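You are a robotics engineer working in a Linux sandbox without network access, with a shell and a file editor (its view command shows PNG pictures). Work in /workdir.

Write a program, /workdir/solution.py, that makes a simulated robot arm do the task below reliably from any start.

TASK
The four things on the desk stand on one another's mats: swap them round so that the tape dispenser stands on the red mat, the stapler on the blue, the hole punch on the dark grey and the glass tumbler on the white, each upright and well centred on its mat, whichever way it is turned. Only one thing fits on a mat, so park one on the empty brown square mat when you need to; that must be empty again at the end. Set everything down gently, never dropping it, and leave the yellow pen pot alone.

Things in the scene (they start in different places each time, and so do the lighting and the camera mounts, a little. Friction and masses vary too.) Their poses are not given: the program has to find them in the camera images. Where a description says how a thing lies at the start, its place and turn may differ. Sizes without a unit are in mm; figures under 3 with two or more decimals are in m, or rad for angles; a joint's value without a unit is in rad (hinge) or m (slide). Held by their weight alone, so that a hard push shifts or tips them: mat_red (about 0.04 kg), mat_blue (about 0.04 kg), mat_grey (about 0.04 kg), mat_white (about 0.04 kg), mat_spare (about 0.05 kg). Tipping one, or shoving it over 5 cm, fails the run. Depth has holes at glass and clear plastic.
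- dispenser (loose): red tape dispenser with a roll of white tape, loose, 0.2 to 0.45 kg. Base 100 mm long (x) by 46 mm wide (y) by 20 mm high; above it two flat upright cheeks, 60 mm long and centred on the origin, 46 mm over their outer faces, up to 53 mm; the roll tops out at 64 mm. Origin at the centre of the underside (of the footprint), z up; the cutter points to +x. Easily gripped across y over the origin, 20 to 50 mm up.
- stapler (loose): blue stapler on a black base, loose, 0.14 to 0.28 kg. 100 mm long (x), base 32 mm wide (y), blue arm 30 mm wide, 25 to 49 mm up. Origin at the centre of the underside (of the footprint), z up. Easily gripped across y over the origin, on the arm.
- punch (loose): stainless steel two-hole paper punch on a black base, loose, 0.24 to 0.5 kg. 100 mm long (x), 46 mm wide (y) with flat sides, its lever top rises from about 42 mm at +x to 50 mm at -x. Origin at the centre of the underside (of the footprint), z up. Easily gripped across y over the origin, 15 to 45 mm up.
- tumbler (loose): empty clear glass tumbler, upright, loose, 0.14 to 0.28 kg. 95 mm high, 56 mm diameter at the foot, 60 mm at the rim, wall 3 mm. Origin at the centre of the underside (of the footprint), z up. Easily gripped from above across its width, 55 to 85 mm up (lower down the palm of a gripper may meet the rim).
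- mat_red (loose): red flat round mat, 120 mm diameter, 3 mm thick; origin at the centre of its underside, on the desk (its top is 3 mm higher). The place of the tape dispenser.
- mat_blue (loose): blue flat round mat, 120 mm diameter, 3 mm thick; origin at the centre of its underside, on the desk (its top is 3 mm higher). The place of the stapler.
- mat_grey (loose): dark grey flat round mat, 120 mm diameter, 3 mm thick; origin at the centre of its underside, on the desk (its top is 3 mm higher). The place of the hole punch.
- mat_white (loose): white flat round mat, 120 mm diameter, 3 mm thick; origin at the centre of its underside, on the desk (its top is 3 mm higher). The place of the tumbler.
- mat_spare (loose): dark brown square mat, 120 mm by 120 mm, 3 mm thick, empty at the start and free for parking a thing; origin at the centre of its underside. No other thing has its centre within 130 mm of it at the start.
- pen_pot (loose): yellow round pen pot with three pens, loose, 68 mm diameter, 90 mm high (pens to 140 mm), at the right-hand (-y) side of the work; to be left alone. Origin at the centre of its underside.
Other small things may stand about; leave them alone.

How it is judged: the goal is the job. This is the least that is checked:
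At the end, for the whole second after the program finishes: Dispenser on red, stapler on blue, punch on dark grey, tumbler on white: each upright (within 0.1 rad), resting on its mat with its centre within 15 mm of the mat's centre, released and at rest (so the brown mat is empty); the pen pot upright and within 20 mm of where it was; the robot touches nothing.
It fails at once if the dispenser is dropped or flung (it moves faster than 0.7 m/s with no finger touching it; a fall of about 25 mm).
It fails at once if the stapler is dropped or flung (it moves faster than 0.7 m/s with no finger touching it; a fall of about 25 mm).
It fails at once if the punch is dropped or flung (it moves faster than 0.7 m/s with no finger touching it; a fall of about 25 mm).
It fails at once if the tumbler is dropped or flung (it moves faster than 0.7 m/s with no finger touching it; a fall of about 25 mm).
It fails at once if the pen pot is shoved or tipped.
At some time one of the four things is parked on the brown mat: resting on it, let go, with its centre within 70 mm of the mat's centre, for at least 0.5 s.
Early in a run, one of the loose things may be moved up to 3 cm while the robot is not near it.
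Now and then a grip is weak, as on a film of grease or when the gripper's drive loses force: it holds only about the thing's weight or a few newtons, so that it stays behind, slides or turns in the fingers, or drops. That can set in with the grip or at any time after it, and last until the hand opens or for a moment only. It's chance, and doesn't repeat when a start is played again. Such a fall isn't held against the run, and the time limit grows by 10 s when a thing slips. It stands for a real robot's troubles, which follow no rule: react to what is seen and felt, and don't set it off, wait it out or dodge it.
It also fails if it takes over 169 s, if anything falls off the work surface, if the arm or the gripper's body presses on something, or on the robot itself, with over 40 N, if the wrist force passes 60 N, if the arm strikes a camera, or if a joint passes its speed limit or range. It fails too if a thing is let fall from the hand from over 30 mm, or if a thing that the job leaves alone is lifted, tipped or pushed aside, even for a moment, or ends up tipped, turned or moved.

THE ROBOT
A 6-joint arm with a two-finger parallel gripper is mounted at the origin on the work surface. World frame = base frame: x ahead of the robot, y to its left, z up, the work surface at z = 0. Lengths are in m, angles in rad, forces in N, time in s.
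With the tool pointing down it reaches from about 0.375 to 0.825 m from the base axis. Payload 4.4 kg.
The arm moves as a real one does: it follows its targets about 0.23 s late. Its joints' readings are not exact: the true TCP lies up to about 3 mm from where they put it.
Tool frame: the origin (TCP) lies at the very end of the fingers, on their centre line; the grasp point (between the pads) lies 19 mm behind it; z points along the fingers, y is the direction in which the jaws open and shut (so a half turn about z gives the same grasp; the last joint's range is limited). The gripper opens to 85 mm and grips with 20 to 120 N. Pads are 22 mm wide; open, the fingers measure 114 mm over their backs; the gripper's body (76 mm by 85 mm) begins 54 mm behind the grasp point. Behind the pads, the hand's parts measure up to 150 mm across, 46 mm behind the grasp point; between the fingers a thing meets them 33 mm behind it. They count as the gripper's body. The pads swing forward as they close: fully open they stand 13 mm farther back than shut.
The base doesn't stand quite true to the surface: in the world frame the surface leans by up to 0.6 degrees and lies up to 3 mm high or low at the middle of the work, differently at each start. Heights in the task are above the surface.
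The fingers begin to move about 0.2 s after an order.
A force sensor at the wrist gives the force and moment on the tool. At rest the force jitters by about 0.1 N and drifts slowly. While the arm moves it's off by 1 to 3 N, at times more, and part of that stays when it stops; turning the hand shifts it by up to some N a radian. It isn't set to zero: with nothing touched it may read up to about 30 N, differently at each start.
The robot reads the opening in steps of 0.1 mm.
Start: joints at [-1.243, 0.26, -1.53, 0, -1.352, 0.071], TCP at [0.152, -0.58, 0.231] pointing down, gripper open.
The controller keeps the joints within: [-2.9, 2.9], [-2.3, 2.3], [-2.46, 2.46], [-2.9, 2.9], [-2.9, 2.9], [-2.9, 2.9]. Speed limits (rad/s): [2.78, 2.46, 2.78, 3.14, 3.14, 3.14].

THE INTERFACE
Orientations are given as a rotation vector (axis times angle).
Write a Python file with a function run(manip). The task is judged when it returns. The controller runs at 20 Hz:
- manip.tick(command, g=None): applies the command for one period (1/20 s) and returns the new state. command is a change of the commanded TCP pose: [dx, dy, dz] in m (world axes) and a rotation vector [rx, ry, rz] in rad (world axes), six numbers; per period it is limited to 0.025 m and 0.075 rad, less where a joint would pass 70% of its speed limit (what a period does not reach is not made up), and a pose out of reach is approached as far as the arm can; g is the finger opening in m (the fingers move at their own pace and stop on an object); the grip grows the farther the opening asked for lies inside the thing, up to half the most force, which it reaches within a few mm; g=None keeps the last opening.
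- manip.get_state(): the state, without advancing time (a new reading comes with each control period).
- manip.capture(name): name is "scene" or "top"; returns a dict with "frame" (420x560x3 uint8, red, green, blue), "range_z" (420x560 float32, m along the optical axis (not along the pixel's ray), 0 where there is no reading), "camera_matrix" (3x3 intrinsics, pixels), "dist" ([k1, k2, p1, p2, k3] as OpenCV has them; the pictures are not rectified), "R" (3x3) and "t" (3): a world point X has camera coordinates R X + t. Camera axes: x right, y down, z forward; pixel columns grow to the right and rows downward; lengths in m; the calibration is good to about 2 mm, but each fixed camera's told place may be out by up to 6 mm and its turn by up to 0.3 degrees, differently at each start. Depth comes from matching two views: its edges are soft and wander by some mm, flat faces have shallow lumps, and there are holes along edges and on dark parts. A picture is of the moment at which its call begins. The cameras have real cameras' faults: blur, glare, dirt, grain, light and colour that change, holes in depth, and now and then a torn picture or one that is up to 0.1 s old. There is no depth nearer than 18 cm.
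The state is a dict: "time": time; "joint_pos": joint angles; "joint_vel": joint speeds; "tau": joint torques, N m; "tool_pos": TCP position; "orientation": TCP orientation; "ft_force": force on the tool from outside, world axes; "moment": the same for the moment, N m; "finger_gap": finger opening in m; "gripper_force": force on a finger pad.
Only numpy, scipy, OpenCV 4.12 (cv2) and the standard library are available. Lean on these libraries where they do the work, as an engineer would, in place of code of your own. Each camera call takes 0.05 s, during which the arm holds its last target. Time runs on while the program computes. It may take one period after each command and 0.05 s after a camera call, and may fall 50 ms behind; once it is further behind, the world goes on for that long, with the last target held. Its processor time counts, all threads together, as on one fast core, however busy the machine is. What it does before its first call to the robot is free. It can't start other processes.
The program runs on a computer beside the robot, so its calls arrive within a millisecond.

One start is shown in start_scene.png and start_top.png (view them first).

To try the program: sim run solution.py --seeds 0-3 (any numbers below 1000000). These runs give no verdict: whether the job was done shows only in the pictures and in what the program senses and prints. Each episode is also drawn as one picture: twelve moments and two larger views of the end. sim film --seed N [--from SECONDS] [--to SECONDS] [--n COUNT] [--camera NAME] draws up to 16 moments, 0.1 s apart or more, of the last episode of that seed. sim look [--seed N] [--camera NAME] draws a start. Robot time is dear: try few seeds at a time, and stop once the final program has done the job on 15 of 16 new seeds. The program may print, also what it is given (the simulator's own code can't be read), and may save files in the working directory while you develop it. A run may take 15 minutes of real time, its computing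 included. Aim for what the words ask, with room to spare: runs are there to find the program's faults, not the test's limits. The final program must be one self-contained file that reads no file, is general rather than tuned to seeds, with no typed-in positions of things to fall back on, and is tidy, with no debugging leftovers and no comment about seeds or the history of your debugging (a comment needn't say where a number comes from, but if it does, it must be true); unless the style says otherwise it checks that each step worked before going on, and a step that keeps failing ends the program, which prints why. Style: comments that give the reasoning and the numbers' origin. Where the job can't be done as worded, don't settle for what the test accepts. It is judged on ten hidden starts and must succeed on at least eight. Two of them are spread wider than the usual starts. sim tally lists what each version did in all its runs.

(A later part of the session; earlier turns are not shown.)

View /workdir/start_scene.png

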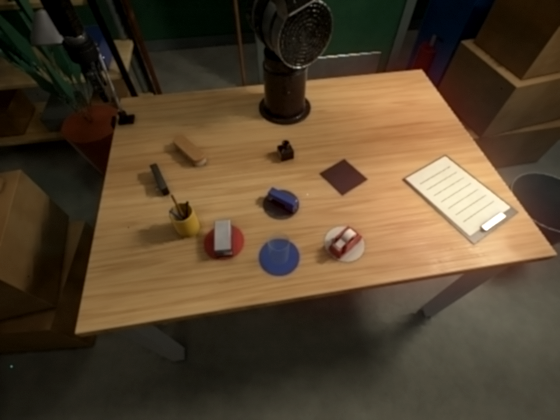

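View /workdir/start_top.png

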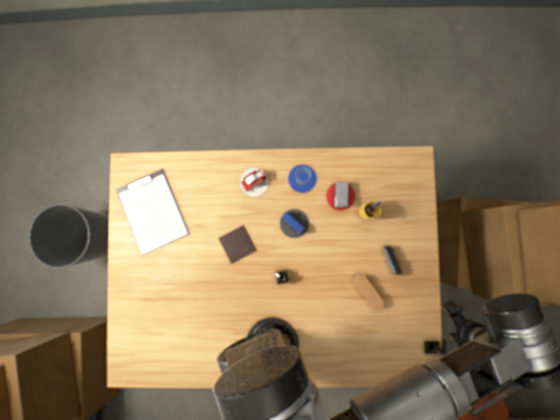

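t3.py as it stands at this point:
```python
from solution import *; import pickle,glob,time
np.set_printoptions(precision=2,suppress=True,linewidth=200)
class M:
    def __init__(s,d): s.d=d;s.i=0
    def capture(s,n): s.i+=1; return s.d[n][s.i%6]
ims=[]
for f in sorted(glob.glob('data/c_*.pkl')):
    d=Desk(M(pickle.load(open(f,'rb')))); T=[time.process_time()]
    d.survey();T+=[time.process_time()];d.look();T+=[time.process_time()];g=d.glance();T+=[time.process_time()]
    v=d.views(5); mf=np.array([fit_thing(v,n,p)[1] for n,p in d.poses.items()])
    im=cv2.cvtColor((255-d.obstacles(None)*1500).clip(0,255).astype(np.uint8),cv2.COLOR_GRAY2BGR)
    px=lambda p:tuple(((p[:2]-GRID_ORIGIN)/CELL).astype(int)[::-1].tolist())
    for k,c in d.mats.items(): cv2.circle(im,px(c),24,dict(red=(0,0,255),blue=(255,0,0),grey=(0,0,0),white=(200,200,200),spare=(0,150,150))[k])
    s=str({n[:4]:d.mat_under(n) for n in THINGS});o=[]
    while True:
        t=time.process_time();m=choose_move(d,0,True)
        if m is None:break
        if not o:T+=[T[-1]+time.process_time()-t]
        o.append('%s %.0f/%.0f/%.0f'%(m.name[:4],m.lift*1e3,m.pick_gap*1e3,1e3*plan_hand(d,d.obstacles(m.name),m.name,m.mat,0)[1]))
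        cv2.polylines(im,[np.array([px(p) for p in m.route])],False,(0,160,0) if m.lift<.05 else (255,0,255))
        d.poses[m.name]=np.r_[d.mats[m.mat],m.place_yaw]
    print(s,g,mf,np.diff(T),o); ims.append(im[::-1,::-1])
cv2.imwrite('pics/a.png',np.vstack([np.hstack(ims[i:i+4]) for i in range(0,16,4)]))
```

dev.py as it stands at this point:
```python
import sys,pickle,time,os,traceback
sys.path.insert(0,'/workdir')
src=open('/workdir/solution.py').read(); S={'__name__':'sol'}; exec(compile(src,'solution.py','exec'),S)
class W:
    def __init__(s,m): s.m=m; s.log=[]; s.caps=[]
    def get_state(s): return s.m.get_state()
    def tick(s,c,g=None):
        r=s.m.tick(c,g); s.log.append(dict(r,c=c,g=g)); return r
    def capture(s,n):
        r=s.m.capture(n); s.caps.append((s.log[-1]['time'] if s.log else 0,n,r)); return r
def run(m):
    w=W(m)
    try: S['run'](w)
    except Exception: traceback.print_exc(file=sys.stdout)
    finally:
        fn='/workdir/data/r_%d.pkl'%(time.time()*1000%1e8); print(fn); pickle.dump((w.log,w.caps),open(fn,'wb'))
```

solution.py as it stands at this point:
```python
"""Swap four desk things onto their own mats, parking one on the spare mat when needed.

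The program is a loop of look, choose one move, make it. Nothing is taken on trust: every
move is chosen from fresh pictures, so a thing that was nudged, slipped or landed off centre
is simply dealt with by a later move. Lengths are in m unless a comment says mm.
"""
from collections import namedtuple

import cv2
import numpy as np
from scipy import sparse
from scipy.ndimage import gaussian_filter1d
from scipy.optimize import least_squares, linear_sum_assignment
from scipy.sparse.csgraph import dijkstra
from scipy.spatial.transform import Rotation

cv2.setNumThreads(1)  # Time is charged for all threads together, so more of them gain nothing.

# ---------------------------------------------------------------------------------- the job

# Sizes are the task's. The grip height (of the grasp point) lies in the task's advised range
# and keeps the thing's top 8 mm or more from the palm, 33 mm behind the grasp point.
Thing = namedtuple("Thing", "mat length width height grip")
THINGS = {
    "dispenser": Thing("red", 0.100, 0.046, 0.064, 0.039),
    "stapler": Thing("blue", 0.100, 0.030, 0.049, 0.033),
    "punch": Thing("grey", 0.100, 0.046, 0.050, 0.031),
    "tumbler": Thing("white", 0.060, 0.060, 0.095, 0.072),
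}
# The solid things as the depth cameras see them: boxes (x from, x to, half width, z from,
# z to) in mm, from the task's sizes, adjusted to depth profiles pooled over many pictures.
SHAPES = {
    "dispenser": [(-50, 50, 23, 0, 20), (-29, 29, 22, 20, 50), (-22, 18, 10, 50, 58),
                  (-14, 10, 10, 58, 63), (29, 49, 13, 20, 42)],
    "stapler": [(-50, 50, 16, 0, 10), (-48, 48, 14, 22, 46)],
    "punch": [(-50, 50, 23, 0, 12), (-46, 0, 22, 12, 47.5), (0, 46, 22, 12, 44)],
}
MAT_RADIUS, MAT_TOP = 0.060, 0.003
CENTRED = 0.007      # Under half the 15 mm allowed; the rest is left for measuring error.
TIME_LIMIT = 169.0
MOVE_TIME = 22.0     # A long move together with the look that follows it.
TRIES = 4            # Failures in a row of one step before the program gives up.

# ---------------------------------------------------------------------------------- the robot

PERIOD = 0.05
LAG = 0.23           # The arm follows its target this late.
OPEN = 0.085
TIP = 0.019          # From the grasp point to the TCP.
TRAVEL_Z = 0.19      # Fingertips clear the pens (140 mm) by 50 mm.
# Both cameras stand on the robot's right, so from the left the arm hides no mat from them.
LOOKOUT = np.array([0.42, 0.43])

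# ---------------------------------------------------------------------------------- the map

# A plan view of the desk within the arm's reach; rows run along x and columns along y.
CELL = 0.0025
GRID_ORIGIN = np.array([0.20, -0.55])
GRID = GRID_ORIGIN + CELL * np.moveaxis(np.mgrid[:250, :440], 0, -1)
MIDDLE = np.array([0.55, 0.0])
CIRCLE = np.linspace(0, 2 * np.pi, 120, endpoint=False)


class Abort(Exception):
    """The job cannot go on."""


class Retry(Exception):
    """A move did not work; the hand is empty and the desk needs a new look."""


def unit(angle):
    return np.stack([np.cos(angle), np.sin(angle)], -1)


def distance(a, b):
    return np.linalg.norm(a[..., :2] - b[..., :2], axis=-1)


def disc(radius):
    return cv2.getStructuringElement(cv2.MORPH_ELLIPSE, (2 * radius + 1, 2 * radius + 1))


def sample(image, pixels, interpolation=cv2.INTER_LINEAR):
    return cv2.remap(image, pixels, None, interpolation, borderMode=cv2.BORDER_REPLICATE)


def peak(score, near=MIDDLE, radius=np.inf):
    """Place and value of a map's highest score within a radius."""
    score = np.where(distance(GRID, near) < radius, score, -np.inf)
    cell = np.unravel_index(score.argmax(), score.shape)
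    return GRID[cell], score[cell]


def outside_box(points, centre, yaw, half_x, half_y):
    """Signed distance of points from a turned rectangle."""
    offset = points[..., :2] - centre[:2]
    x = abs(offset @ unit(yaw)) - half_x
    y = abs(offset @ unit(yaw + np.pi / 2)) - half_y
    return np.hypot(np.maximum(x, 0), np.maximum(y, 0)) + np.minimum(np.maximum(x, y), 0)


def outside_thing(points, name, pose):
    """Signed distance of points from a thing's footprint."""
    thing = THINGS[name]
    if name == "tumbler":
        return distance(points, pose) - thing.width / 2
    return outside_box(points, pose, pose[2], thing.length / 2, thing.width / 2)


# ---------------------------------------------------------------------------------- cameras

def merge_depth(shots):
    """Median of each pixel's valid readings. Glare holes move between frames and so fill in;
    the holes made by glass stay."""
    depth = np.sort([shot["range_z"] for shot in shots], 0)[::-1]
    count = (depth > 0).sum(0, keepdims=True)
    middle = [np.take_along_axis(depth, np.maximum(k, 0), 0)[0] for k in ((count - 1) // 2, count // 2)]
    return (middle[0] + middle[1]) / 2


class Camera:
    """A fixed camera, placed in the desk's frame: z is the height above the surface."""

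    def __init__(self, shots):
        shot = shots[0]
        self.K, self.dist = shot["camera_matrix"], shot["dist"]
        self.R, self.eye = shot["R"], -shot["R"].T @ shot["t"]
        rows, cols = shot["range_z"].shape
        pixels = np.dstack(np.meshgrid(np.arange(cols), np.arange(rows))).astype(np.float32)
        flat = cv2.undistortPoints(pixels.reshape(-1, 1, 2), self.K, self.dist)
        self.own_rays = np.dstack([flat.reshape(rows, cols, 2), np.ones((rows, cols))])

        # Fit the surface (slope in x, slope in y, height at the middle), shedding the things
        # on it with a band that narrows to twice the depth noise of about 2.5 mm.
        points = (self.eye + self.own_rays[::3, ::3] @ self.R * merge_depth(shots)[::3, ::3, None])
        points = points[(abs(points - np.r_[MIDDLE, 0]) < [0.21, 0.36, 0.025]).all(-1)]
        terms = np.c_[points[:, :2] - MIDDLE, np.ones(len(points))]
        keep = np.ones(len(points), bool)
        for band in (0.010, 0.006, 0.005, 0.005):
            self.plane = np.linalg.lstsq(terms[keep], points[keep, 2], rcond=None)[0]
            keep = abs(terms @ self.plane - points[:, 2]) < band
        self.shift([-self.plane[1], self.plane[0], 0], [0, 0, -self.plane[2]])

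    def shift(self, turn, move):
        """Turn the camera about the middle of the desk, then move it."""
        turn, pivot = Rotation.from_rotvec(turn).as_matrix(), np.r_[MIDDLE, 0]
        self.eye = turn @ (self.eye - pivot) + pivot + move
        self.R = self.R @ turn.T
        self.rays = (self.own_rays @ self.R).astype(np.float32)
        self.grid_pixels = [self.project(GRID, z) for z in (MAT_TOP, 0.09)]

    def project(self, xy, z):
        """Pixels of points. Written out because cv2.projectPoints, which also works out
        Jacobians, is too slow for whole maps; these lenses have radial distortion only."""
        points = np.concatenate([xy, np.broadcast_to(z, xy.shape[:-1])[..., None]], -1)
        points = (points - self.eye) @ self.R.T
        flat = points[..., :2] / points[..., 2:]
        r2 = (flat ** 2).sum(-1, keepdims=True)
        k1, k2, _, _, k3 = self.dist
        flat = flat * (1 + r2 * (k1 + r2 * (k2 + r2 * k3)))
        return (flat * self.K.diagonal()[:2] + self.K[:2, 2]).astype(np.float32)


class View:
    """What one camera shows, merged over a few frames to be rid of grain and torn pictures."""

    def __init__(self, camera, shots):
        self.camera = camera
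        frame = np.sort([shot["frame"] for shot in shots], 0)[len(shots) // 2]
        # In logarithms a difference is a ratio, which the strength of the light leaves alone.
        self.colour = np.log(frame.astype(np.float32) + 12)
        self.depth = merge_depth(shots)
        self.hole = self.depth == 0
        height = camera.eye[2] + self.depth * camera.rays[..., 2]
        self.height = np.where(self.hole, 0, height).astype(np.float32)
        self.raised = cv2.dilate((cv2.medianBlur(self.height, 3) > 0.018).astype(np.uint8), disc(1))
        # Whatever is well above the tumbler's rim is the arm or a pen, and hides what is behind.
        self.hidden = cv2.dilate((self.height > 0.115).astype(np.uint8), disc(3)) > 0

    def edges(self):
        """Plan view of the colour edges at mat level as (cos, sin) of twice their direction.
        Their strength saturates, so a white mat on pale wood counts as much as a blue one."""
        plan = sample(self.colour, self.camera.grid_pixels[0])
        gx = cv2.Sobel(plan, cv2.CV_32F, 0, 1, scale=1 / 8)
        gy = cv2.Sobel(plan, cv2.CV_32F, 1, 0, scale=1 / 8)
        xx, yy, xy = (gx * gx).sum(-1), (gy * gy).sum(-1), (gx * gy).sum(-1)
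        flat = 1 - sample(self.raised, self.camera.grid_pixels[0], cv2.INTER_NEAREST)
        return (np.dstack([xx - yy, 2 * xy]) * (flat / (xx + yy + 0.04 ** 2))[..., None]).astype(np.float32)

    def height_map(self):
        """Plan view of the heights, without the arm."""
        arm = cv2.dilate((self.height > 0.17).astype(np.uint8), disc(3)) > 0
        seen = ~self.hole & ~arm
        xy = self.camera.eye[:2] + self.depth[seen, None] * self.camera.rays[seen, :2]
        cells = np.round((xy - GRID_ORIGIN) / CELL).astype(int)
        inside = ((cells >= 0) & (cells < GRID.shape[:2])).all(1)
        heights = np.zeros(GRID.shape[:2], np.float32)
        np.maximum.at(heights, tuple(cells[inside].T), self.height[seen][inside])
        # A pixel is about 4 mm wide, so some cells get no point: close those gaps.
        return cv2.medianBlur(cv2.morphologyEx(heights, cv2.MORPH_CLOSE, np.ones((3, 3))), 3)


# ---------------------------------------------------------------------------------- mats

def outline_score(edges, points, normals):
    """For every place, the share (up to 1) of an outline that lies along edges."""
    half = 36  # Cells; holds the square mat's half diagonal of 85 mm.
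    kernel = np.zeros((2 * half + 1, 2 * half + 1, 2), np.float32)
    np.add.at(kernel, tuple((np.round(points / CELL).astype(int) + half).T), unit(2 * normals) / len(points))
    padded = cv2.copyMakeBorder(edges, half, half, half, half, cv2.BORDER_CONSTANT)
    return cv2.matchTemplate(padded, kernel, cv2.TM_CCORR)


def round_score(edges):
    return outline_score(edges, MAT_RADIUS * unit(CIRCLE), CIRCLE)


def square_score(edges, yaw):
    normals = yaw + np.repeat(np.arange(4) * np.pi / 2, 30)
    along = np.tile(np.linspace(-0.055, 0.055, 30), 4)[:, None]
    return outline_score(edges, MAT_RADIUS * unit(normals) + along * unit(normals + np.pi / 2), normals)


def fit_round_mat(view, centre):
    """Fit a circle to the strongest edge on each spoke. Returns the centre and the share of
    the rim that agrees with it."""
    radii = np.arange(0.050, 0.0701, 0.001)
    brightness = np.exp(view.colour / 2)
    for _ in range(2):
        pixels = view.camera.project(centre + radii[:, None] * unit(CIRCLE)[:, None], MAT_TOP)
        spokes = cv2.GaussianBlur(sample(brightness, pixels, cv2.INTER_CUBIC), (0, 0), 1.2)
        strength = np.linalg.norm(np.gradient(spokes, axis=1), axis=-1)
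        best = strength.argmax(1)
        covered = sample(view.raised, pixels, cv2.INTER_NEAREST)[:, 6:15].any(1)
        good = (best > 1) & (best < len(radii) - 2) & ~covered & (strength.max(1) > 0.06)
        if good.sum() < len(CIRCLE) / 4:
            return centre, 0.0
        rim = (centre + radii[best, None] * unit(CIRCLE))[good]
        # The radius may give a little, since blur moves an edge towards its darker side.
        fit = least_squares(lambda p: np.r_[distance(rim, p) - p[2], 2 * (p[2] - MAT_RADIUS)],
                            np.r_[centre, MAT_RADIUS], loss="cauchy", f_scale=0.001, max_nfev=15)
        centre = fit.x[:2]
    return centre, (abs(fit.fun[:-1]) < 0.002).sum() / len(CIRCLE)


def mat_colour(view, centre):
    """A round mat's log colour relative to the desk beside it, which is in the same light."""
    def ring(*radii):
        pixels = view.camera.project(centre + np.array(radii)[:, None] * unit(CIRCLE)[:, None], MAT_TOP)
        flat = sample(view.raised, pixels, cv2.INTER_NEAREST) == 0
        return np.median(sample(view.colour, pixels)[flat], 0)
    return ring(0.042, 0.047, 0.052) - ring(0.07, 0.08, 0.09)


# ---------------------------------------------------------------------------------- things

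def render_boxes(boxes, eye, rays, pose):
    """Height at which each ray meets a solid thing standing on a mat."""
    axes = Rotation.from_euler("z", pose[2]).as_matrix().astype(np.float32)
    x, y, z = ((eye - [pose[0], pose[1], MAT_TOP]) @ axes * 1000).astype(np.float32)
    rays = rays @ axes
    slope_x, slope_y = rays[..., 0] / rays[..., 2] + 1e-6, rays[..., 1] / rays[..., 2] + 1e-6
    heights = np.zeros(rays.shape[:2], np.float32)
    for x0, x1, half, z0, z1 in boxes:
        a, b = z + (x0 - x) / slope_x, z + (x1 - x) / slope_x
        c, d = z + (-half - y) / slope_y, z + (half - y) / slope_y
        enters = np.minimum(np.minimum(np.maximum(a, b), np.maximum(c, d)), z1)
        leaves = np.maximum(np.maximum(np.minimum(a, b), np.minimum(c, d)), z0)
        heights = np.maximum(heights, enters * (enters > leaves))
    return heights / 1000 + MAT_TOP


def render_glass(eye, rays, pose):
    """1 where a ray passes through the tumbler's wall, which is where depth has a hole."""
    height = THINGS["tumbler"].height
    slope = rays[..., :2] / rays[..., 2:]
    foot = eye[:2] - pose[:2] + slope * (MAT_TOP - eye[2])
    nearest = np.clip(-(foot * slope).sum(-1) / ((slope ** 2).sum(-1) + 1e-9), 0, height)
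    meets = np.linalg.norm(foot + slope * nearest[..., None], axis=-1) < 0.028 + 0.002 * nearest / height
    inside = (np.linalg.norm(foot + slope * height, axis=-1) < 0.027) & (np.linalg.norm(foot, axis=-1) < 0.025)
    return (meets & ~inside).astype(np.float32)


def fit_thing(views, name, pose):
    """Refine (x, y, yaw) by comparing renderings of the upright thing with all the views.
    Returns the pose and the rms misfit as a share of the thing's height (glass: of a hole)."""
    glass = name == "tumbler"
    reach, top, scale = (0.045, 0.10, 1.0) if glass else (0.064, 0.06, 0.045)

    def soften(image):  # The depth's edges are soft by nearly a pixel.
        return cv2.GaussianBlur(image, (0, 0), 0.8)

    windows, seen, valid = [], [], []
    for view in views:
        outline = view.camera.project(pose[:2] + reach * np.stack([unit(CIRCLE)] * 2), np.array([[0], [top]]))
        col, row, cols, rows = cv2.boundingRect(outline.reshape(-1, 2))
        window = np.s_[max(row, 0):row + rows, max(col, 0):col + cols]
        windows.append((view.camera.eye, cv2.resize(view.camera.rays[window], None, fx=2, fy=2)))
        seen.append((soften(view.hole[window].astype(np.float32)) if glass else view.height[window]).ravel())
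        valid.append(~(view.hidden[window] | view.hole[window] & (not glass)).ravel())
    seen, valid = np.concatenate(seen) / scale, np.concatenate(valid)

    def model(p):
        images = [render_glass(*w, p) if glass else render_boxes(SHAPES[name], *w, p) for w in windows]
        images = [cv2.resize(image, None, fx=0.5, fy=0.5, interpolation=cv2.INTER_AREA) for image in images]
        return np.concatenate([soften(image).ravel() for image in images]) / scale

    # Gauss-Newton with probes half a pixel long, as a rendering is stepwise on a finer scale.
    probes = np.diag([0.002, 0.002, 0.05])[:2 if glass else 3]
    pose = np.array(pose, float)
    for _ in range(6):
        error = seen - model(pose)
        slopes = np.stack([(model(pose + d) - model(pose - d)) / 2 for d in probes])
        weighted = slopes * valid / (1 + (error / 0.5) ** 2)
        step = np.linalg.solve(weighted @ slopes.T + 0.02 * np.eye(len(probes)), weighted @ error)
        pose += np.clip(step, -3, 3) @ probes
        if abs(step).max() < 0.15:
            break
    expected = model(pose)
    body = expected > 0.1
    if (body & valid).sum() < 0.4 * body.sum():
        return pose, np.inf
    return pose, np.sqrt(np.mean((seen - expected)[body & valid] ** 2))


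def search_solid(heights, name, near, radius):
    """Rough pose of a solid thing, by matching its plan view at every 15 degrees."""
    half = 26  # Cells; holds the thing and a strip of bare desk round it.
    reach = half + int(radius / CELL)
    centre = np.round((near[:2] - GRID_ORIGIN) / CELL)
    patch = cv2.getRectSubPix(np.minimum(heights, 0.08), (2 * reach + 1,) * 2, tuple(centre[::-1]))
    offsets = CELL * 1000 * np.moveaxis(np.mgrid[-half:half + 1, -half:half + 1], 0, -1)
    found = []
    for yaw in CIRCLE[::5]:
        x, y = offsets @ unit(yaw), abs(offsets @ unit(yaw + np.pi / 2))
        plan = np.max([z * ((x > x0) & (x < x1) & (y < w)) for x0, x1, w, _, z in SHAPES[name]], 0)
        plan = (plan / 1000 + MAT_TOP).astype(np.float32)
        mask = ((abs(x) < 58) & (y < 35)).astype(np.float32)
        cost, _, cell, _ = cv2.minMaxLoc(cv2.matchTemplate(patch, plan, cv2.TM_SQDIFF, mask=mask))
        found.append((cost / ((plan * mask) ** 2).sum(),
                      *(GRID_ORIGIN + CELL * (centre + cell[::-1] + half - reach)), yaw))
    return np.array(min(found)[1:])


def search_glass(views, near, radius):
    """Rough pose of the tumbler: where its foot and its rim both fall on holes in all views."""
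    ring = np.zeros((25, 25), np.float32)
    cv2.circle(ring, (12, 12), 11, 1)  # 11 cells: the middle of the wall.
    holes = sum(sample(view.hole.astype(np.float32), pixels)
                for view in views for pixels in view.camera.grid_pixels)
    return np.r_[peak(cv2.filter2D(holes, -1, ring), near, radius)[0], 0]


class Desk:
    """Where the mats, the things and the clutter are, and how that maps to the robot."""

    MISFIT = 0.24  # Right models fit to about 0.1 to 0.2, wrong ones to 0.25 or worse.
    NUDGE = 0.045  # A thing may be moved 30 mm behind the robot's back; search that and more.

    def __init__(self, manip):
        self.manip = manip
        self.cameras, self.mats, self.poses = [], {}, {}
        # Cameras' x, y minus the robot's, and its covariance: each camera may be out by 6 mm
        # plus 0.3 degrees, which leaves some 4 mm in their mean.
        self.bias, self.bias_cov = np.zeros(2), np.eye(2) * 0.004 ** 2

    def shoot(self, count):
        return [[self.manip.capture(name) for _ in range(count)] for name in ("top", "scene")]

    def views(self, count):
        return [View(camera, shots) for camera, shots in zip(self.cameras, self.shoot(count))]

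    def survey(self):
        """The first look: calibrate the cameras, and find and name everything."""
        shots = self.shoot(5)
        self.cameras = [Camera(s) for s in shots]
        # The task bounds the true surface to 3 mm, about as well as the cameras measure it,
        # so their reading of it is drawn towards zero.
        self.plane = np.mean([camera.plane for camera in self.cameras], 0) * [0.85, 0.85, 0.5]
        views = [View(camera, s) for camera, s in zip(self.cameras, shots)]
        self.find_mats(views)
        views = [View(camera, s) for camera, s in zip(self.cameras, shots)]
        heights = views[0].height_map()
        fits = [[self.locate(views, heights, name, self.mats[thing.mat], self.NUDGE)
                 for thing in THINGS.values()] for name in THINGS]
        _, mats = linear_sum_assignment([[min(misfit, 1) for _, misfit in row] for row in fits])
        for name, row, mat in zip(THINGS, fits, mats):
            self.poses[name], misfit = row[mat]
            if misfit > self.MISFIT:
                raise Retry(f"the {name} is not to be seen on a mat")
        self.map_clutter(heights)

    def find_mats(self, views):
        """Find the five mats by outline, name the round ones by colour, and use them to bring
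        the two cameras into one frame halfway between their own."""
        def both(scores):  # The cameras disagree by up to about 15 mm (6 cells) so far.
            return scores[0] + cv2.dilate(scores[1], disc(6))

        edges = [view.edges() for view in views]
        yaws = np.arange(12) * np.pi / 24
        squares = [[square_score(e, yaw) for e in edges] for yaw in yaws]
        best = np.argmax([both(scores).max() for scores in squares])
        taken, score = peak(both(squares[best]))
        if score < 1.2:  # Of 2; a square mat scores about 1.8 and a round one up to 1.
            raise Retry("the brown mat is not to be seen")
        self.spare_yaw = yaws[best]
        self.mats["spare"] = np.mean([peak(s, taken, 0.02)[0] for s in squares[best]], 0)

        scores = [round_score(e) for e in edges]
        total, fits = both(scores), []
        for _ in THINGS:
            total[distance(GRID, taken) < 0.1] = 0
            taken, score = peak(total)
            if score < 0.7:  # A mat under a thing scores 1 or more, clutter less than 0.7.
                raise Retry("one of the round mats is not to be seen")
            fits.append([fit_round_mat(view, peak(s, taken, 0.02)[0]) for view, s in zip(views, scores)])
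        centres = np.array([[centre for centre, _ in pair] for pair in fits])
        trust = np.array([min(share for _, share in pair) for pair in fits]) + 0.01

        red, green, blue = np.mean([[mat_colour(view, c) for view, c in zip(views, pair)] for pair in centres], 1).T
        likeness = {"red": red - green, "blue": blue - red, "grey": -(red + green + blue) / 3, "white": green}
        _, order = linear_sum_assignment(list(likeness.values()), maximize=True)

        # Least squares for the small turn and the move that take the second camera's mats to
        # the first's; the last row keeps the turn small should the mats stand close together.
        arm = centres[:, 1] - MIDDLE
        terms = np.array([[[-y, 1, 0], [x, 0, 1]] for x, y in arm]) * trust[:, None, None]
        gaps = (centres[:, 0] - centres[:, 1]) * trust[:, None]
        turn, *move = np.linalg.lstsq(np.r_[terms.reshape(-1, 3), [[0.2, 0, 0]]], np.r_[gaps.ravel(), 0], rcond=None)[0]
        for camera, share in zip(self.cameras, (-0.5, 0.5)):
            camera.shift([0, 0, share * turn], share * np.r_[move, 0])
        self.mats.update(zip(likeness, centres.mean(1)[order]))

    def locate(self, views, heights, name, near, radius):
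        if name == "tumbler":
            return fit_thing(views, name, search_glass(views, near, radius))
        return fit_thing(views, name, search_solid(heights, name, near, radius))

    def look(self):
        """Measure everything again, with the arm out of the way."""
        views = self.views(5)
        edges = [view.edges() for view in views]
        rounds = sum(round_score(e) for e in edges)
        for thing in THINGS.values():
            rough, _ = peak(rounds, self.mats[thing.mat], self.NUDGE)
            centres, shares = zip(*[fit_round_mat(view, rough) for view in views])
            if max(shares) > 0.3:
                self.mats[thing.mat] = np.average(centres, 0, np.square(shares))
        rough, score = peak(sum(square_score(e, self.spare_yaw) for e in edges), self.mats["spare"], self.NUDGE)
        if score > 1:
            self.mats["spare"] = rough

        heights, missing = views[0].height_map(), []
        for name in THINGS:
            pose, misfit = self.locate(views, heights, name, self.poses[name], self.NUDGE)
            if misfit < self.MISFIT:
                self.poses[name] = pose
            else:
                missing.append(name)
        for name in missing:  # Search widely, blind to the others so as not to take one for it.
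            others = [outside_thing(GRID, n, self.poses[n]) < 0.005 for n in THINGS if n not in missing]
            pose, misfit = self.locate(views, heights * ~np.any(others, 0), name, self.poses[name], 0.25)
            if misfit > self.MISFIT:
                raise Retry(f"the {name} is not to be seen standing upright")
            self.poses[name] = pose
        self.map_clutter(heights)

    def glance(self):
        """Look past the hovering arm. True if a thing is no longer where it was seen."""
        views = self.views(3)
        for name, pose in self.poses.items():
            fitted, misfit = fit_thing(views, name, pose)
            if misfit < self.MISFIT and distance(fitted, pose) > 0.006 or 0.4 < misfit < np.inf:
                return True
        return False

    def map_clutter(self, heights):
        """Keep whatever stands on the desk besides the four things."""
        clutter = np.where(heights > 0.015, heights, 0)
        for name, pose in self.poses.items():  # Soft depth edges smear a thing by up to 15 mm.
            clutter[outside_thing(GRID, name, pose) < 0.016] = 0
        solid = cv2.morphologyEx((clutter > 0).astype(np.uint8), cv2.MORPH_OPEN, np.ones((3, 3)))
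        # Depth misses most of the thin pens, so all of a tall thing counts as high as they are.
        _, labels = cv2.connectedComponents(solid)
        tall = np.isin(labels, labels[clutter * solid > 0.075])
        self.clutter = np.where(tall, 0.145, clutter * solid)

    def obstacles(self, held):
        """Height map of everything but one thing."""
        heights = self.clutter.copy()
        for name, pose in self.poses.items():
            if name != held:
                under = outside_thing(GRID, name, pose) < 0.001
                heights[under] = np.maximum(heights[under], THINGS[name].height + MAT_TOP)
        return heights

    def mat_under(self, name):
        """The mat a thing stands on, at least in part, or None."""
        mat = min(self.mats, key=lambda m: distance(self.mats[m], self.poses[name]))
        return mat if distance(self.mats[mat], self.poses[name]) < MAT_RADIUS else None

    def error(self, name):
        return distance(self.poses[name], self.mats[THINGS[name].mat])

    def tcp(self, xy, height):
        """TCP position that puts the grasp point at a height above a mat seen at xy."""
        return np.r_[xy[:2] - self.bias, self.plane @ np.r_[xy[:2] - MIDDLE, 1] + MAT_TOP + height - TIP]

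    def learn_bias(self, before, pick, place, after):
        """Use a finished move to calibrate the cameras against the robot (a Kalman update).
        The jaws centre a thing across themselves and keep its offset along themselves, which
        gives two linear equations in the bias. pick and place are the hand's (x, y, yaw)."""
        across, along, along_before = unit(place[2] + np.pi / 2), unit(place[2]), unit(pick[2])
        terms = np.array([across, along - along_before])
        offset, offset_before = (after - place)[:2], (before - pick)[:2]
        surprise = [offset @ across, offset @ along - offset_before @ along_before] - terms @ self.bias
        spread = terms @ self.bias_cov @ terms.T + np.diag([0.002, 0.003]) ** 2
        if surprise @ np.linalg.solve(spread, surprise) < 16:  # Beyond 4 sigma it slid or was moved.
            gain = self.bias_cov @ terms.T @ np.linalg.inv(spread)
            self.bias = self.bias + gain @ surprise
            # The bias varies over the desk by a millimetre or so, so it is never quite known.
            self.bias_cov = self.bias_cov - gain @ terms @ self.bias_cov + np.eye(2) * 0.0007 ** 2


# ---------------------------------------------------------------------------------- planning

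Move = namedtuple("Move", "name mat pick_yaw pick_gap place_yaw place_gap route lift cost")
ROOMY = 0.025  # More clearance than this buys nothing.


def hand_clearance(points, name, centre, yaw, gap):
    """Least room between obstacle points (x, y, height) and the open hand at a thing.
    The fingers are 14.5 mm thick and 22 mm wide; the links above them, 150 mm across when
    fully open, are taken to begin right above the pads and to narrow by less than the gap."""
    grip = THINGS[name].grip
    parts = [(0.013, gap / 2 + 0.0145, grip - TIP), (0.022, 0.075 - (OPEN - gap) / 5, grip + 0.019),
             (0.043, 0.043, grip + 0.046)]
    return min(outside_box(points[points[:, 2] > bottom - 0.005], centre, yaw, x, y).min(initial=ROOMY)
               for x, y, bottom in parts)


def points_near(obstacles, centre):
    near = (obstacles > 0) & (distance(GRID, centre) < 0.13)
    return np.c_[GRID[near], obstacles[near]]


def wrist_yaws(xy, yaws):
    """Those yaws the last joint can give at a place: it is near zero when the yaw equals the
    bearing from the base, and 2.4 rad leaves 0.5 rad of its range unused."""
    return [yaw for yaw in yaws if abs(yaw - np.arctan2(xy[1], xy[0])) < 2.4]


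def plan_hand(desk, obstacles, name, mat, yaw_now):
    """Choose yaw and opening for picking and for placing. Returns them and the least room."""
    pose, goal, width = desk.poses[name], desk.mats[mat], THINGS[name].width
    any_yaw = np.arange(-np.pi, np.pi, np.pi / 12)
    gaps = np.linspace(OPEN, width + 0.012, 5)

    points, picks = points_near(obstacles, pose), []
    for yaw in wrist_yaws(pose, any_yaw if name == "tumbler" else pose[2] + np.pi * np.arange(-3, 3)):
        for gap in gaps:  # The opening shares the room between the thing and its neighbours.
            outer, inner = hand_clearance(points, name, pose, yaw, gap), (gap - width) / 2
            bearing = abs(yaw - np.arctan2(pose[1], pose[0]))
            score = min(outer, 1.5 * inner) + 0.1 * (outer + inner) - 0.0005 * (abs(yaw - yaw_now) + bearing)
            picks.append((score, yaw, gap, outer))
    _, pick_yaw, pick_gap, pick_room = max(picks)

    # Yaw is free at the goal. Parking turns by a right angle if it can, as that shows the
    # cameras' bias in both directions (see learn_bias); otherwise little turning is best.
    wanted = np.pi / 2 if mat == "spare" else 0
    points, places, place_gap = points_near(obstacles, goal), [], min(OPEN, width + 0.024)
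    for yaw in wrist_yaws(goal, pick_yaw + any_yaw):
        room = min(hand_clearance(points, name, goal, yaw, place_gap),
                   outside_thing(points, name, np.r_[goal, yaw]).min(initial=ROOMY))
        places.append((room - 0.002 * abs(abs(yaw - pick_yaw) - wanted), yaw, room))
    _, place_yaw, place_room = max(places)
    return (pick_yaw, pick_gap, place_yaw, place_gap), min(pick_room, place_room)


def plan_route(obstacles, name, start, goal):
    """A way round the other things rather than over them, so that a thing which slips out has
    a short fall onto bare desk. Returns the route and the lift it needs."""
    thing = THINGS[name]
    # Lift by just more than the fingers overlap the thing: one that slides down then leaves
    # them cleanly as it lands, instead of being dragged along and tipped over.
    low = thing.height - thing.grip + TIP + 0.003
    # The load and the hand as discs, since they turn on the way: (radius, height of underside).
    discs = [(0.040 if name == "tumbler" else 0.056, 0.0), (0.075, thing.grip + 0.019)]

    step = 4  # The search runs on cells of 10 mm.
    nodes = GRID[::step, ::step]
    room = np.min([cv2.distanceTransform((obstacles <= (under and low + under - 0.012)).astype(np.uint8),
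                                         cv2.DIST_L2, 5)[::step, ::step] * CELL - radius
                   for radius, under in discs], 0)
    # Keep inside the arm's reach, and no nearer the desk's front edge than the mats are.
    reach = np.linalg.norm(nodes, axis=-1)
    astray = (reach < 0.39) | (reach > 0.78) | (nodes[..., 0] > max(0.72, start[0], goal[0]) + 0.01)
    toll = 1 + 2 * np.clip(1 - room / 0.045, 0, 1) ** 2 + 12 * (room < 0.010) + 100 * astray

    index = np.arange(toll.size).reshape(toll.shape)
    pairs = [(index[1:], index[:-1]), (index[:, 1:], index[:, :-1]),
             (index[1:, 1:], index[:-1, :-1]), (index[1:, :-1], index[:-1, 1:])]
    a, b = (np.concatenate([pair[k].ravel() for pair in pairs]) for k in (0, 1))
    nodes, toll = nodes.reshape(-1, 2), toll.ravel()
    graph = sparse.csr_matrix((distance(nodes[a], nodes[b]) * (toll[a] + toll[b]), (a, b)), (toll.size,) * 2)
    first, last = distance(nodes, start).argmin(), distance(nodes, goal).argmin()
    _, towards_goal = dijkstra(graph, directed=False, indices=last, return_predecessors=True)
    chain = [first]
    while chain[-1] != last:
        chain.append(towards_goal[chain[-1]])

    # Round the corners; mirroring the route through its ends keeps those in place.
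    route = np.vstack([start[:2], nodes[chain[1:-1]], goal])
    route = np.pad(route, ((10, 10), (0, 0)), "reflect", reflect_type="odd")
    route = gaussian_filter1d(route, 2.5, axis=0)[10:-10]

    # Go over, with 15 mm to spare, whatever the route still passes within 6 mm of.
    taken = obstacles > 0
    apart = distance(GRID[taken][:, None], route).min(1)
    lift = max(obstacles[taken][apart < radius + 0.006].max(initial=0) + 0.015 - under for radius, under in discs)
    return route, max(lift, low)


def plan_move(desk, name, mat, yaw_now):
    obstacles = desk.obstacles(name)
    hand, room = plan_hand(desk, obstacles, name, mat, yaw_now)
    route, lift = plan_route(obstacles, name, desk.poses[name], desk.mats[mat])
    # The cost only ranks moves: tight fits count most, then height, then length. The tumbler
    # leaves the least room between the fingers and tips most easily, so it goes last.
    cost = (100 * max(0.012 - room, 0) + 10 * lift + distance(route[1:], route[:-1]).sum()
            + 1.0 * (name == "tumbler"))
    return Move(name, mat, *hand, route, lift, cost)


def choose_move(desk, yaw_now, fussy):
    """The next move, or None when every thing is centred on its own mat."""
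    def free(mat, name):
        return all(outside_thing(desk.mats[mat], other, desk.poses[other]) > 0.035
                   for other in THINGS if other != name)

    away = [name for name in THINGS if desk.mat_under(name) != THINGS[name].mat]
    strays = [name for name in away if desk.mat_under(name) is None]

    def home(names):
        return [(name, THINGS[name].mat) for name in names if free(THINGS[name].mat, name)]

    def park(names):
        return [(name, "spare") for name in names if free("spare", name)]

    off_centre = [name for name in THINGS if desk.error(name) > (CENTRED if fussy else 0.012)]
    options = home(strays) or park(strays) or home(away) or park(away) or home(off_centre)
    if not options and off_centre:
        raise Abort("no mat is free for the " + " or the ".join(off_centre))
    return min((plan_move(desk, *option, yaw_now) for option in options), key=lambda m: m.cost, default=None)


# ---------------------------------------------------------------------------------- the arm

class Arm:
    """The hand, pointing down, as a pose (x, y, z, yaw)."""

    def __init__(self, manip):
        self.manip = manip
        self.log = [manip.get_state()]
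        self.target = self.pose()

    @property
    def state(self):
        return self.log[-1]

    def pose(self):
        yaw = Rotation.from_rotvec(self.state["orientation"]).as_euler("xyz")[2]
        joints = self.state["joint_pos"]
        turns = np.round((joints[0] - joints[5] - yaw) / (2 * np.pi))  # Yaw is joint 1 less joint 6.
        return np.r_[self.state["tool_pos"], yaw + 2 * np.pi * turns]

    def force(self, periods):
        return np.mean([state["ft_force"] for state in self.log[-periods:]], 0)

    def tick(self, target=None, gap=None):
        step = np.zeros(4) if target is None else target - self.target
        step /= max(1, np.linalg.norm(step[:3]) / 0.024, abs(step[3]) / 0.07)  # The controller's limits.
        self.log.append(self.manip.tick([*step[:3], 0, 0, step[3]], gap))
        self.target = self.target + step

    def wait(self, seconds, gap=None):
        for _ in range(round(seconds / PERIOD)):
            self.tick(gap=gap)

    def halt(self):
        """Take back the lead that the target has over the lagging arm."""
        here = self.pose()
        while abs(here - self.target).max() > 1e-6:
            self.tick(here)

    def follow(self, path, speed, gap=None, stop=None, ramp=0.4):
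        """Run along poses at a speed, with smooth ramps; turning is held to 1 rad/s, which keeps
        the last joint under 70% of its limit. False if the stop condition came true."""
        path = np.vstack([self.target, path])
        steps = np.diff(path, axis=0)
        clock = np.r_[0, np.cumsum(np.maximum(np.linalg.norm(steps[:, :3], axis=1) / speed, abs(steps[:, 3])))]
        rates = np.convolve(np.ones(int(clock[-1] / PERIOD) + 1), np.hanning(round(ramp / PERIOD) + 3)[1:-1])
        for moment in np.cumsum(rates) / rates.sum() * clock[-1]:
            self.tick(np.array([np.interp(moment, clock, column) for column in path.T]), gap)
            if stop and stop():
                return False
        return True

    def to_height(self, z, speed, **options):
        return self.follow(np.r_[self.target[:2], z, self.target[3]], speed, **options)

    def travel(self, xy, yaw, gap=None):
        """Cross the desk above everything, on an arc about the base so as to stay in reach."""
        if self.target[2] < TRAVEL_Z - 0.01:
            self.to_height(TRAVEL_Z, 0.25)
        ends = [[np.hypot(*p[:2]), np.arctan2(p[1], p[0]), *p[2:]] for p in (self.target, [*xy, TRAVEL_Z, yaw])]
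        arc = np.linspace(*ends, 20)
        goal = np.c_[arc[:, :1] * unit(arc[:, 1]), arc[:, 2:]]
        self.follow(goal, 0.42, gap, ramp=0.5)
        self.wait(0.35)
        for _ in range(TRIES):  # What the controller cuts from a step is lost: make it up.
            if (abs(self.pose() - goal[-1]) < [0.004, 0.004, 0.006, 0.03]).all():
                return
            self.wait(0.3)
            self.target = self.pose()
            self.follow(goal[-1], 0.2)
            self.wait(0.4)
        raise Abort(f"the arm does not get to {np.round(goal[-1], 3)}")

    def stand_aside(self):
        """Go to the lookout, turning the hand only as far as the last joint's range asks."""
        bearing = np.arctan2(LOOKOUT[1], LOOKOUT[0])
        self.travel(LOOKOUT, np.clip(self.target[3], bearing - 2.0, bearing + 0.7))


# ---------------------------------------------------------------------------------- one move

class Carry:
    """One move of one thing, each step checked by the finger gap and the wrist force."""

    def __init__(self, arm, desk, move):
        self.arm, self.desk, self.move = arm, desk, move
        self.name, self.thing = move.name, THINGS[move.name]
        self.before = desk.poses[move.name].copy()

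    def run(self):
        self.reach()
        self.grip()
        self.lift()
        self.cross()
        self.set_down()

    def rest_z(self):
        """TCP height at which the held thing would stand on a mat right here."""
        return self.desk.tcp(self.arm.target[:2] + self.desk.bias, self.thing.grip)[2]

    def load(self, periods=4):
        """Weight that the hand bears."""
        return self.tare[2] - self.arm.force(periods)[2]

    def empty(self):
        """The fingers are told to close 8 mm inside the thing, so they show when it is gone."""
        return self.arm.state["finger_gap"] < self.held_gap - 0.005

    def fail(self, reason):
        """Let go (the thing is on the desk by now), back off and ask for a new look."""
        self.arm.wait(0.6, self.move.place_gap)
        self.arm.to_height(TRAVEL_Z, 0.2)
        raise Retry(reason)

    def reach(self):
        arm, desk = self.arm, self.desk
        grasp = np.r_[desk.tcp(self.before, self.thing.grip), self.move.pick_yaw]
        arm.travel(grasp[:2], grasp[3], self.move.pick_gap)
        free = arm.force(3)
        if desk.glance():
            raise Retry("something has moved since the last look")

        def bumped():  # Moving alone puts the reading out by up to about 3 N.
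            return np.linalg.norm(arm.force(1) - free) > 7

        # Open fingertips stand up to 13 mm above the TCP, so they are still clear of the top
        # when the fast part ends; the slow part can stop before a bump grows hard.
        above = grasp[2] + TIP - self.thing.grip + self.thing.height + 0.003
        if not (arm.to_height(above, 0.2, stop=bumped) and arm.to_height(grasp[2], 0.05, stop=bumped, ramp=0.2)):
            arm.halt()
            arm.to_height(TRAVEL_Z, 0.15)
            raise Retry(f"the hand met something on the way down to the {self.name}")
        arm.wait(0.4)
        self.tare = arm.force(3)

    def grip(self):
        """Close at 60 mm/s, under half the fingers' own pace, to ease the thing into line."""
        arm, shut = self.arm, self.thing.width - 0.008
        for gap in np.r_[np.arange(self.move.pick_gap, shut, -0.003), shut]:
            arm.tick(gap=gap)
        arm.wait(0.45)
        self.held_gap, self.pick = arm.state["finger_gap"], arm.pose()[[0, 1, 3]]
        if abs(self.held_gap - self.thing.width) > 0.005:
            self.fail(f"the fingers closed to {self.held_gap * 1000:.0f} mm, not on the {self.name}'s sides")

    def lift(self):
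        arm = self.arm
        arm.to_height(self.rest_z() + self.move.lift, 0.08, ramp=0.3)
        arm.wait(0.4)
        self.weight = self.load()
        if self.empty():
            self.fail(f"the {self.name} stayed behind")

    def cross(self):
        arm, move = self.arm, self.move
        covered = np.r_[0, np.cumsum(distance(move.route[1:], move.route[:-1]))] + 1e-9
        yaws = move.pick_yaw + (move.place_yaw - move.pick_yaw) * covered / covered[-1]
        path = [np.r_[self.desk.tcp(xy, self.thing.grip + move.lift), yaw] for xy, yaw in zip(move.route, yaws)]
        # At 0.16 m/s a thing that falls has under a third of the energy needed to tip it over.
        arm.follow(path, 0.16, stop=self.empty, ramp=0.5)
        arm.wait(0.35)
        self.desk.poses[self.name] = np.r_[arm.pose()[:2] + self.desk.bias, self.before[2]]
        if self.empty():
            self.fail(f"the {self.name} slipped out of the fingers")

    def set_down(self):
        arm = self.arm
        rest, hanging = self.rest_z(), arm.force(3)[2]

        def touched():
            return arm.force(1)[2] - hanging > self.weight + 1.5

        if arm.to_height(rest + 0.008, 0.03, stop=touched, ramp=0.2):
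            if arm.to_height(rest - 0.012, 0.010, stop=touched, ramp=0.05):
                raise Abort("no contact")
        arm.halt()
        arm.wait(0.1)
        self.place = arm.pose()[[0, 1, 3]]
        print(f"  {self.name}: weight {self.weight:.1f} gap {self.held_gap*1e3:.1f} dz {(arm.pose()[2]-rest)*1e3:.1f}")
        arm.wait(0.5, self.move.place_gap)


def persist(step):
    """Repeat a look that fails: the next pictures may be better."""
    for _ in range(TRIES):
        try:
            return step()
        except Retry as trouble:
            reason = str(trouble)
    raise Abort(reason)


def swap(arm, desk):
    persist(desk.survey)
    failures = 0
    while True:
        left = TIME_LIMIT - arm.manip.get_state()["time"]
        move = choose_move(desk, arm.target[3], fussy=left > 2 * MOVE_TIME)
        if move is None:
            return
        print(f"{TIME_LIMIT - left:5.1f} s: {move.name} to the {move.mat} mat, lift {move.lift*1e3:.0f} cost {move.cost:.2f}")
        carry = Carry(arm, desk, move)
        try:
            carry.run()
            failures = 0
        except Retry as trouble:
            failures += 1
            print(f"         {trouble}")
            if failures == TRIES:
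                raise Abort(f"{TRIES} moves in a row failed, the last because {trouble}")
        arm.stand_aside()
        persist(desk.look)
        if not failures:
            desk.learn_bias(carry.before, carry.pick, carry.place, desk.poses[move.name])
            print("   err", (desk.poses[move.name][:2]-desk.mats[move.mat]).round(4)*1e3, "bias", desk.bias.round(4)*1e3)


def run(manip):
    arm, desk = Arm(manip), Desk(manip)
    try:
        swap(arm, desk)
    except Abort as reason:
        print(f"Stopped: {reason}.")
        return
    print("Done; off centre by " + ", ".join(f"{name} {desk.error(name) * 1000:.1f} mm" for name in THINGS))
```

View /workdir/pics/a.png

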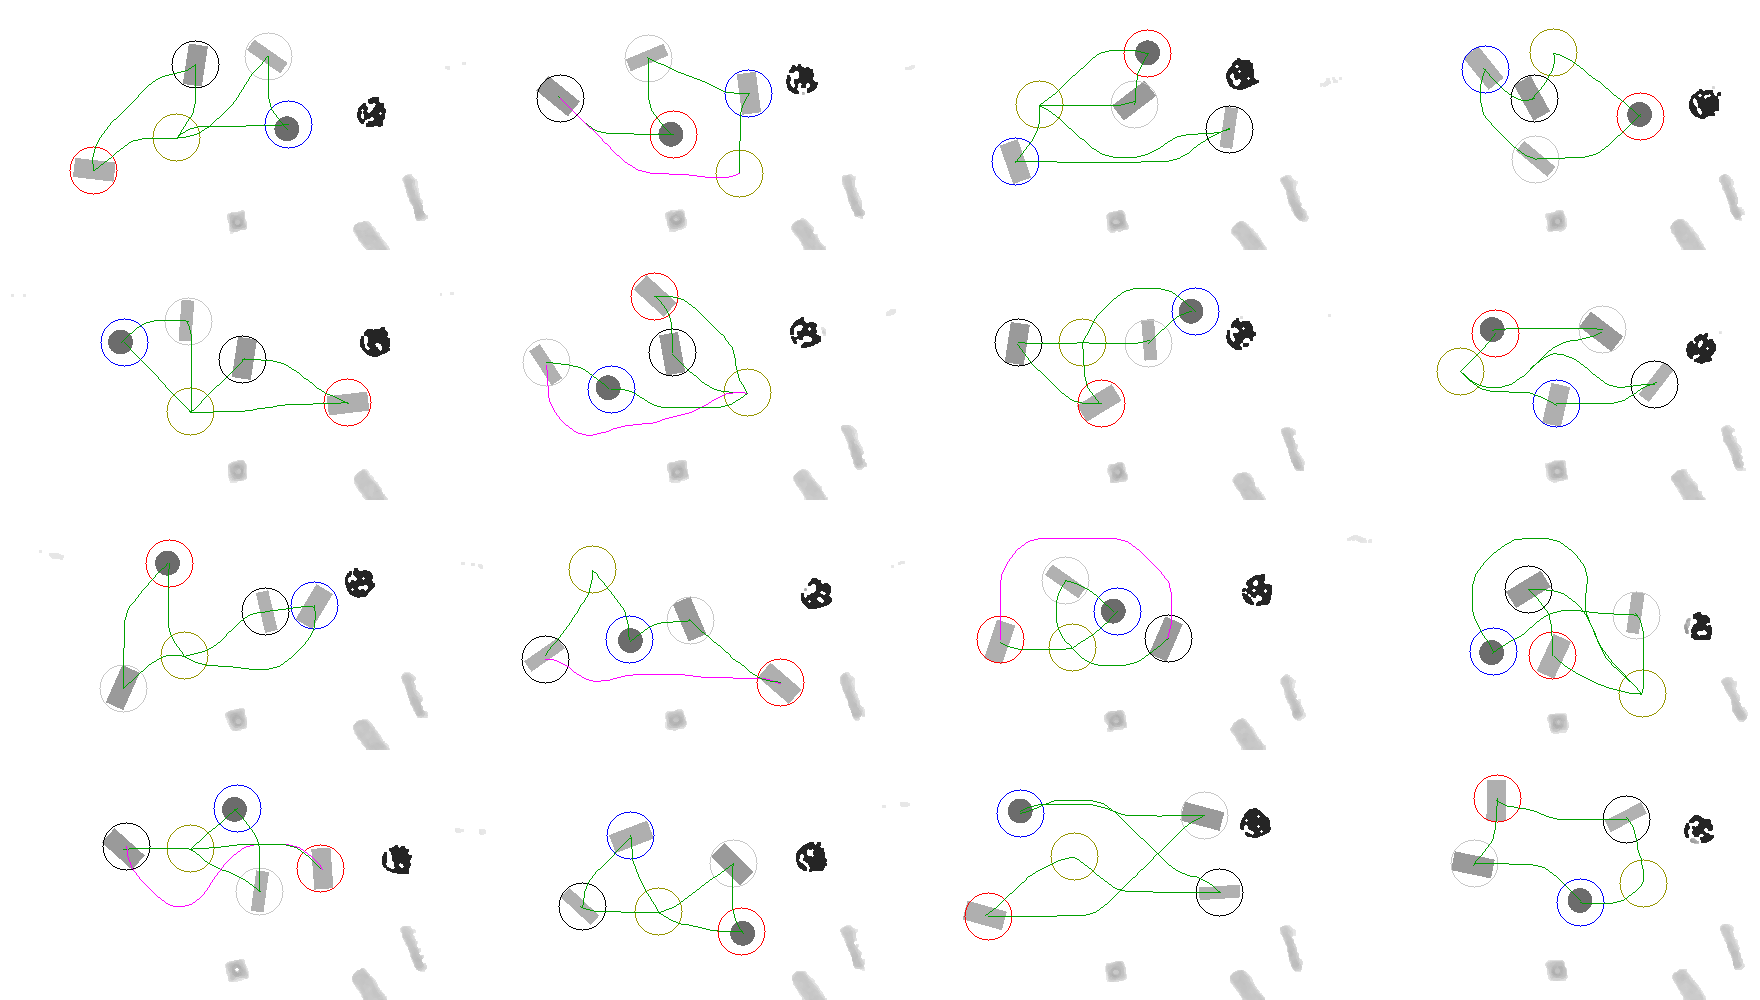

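```bash
cd /workdir; python3 - <<'E'
s=open('solution.py').read()
a=s.index("        solid = cv2.morphologyEx((clutter > 0)"); b=s.index("    def obstacles(")
s=s[:a]+'''        # Depth is ragged on the pen pot and misses most of its thin pens, so each blob is
        # filled to its convex hull, and a tall one counts as high as the pens (140 mm).
        self.clutter = np.zeros_like(clutter)
        count, labels, stats, _ = cv2.connectedComponentsWithStats(
            cv2.morphologyEx((clutter > 0).astype(np.uint8), cv2.MORPH_CLOSE, disc(2)))
        for label in range(1, count):
            if stats[label, cv2.CC_STAT_AREA] > 25:  # Under 1.5 square centimetres is noise.
                blob = labels == label
                top = float(clutter[blob].max())
                hull = cv2.convexHull(cv2.findNonZero(blob.astype(np.uint8)))
                cv2.fillConvexPoly(self.clutter, hull, 0.145 if top > 0.075 else top)

'''+s[b:]
open('solution.py','w').write(s)
E
OMP_NUM_THREADS=1 python3 t3.py | cut -c110-; sim run dev.py --seeds 0-1
```

```text
0.08] ['punc 41/85/25', 'disp 47/85/25', 'punc 41/85/25', 'stap 38/85/25', 'tumb 45/85/25', 'stap 38/85/25']
0.09] ['punc 41/78/22', 'stap 38/85/25', 'tumb 45/85/25', 'disp 47/85/25', 'punc 82/85/25']
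0.08] ['punc 41/85/25', 'stap 38/85/25', 'punc 41/85/25', 'disp 47/85/25', 'tumb 45/85/25', 'disp 47/85/25']
0.07] ['disp 47/85/25', 'punc 41/85/20', 'stap 38/85/25', 'tumb 45/85/25', 'disp 47/85/25']
0.08] ['stap 38/85/25', 'tumb 45/85/25', 'stap 38/85/25', 'disp 47/85/25', 'punc 41/85/25', 'disp 47/85/25']
0.09] ['disp 47/85/25', 'punc 41/85/25', 'disp 47/85/25', 'stap 61/85/25', 'tumb 45/85/25', 'stap 38/85/25']
0.09] ['stap 38/74/25', 'tumb 45/85/25', 'stap 38/85/25', 'punc 41/85/25', 'disp 47/85/25', 'punc 41/85/25']
0.09] ['punc 41/85/25', 'stap 38/85/25', 'punc 41/78/25', 'disp 47/85/25', 'tumb 45/85/25', 'disp 47/85/25']
0.08] ['disp 47/85/25', 'tumb 45/85/25', 'disp 47/85/25', 'stap 38/42/10', 'punc 41/85/25', 'stap 38/85/25']
0.08] ['stap 38/85/25', 'punc 113/85/25', 'disp 47/85/25', 'tumb 45/85/25', 'stap 38/85/25']
0.07] ['stap 38/85/25', 'tumb 45/85/25', 'stap 38/85/25', 'punc 41/85/25', 'disp 55/85/25', 'punc 41/85/25']
0.09] ['stap 38/85/25', 'tumb 45/85/25', 'stap 38/85/25', 'punc 41/78/25', 'disp 47/85/25', 'punc 41/85/25']
0.08] ['stap 38/85/25', 'tumb 45/85/25', 'stap 38/85/25', 'disp 47/85/25', 'punc 63/85/25', 'disp 47/85/25']
0.08] ['stap 38/85/25', 'punc 41/85/25', 'stap 38/85/25', 'disp 47/85/25', 'tumb 45/85/25', 'disp 47/85/25']
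0.08] ['punc 41/85/25', 'disp 47/85/25', 'tumb 45/85/25', 'stap 38/85/25', 'punc 41/85/25']
0.09] ['stap 38/85/25', 'punc 41/85/25', 'disp 47/85/25', 'tumb 45/85/25', 'stap 38/85/25']
seed 0: stopped at 45.22 s: the force at the wrist passed 60 N (45.22 s, 1.87 s of it while the program computed)
  peaks (forces smoothed over 0.04 s; joint_speed as a share of its limit): {'wrist_N': 60.17, 'joint_speed': 0.38}
  printed:
    Traceback (most recent call last):
      File "/workdir/dev.py", line 13, in run
        try: S['run'](w)
             ~~~~~~~~^^^
      File "solution.py", line 884, in run
        swap(arm, desk)
        ~~~~^^^^^^^^^^^
      File "solution.py", line 867, in swap
        carry.run()
        ~~~~~~~~~^^
      File "solution.py", line 758, in run
        self.set_down()
        ~~~~~~~~~~~~~^^
      File "solution.py", line 840, in set_down
        arm.wait(0.1)
        ~~~~~~~~^^^^^
      File "solution.py", line 695, in wait
        self.tick(gap=gap)
        ~~~~~~~~~^^^^^^^^^
      File "solution.py", line 690, in tick
        self.log.append(self.manip.tick([*step[:3], 0, 0, step[3]], gap))
                        ~~~~~~~~~~~~~~~^^^^^^^^^^^^^^^^^^^^^^^^^^^^^^^^^
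      File "/workdir/dev.py", line 8, in tick
        r=s.m.tick(c,g); s.log.append(dict(r,c=c,g=g)); return r
    Over: ended
    
    During handling of the above exception, another exception occurred:
    
    Traceback (most recent call last):
      File "/workdir/dev.py", line 16, in run
        fn='/workdir/data/r_%d.pkl'%(time.time()*1000%1e8); print(fn); pickle.dump((w.log,w.caps),open(fn,'wb'))
                                                                       ~~~~~~~~~~~^^^^^^^^^^^^^^^^^^^^^^^^^^^^^^
    OSError: [Errno 27] File too large
      1.7 s: punch to the spare mat, lift 41 cost 0.57
             the punch stayed behind
     14.2 s: punch to the spare mat, lift 41 cost 0.57
      punch: weight 4.6 gap 45.4 dz 1.1
       err [-1.3  5.8] bias [2.  2.4]
     30.0 s: stapler to the blue mat, lift 38 cost 0.94
    /workdir/data/r_18395391.pkl
seed 1: stopped at 89.04 s: the program stopped with an error, or used up its computing time (89.04 s, 2.59 s of it while the program computed)
  peaks (forces smoothed over 0.04 s; joint_speed as a share of its limit): {'wrist_N': 58.57, 'joint_speed': 0.42}
  printed:
    Traceback (most recent call last):
      File "/workdir/dev.py", line 16, in run
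        fn='/workdir/data/r_%d.pkl'%(time.time()*1000%1e8); print(fn); pickle.dump((w.log,w.caps),open(fn,'wb'))
                                                                       ~~~~~~~~~~~^^^^^^^^^^^^^^^^^^^^^^^^^^^^^^
    OSError: [Errno 27] File too large
      1.6 s: dispenser to the spare mat, lift 47 cost 0.60
      dispenser: weight 3.6 gap 45.3 dz 0.8
       err [-1.2  6.9] bias [1.8 3.3]
     19.6 s: punch to the grey mat, lift 41 cost 0.57
      punch: weight 4.6 gap 45.4 dz 1.4
       err [-0.4 -0.7] bias [1.6 3.4]
     36.4 s: stapler to the blue mat, lift 38 cost 0.67
      stapler: weight 1.8 gap 29.3 dz -0.2
       err [-0.5 -1.4] bias [1.6 3.4]
     53.2 s: tumbler to the white mat, lift 45 cost 1.75
      tumbler: weight 2.4 gap 57.9 dz -0.0
       err [0.2 0.5] bias [1.5 3.5]
     70.6 s: dispenser to the red mat, lift 47 cost 0.75
      dispenser: weight 3.9 gap 45.4 dz 1.6
       err [0.6 0.6] bias [1.7 3.7]
    Done; off centre by dispenser 0.9 mm, stapler 1.4 mm, punch 0.9 mm, tumbler 0.6 mm
    /workdir/data/r_18444644.pkl
seed 0 drawn, picture: /workdir/pics/film_19_0.png
seed 1 drawn, picture: /workdir/pics/film_19_1.png
2 run
```

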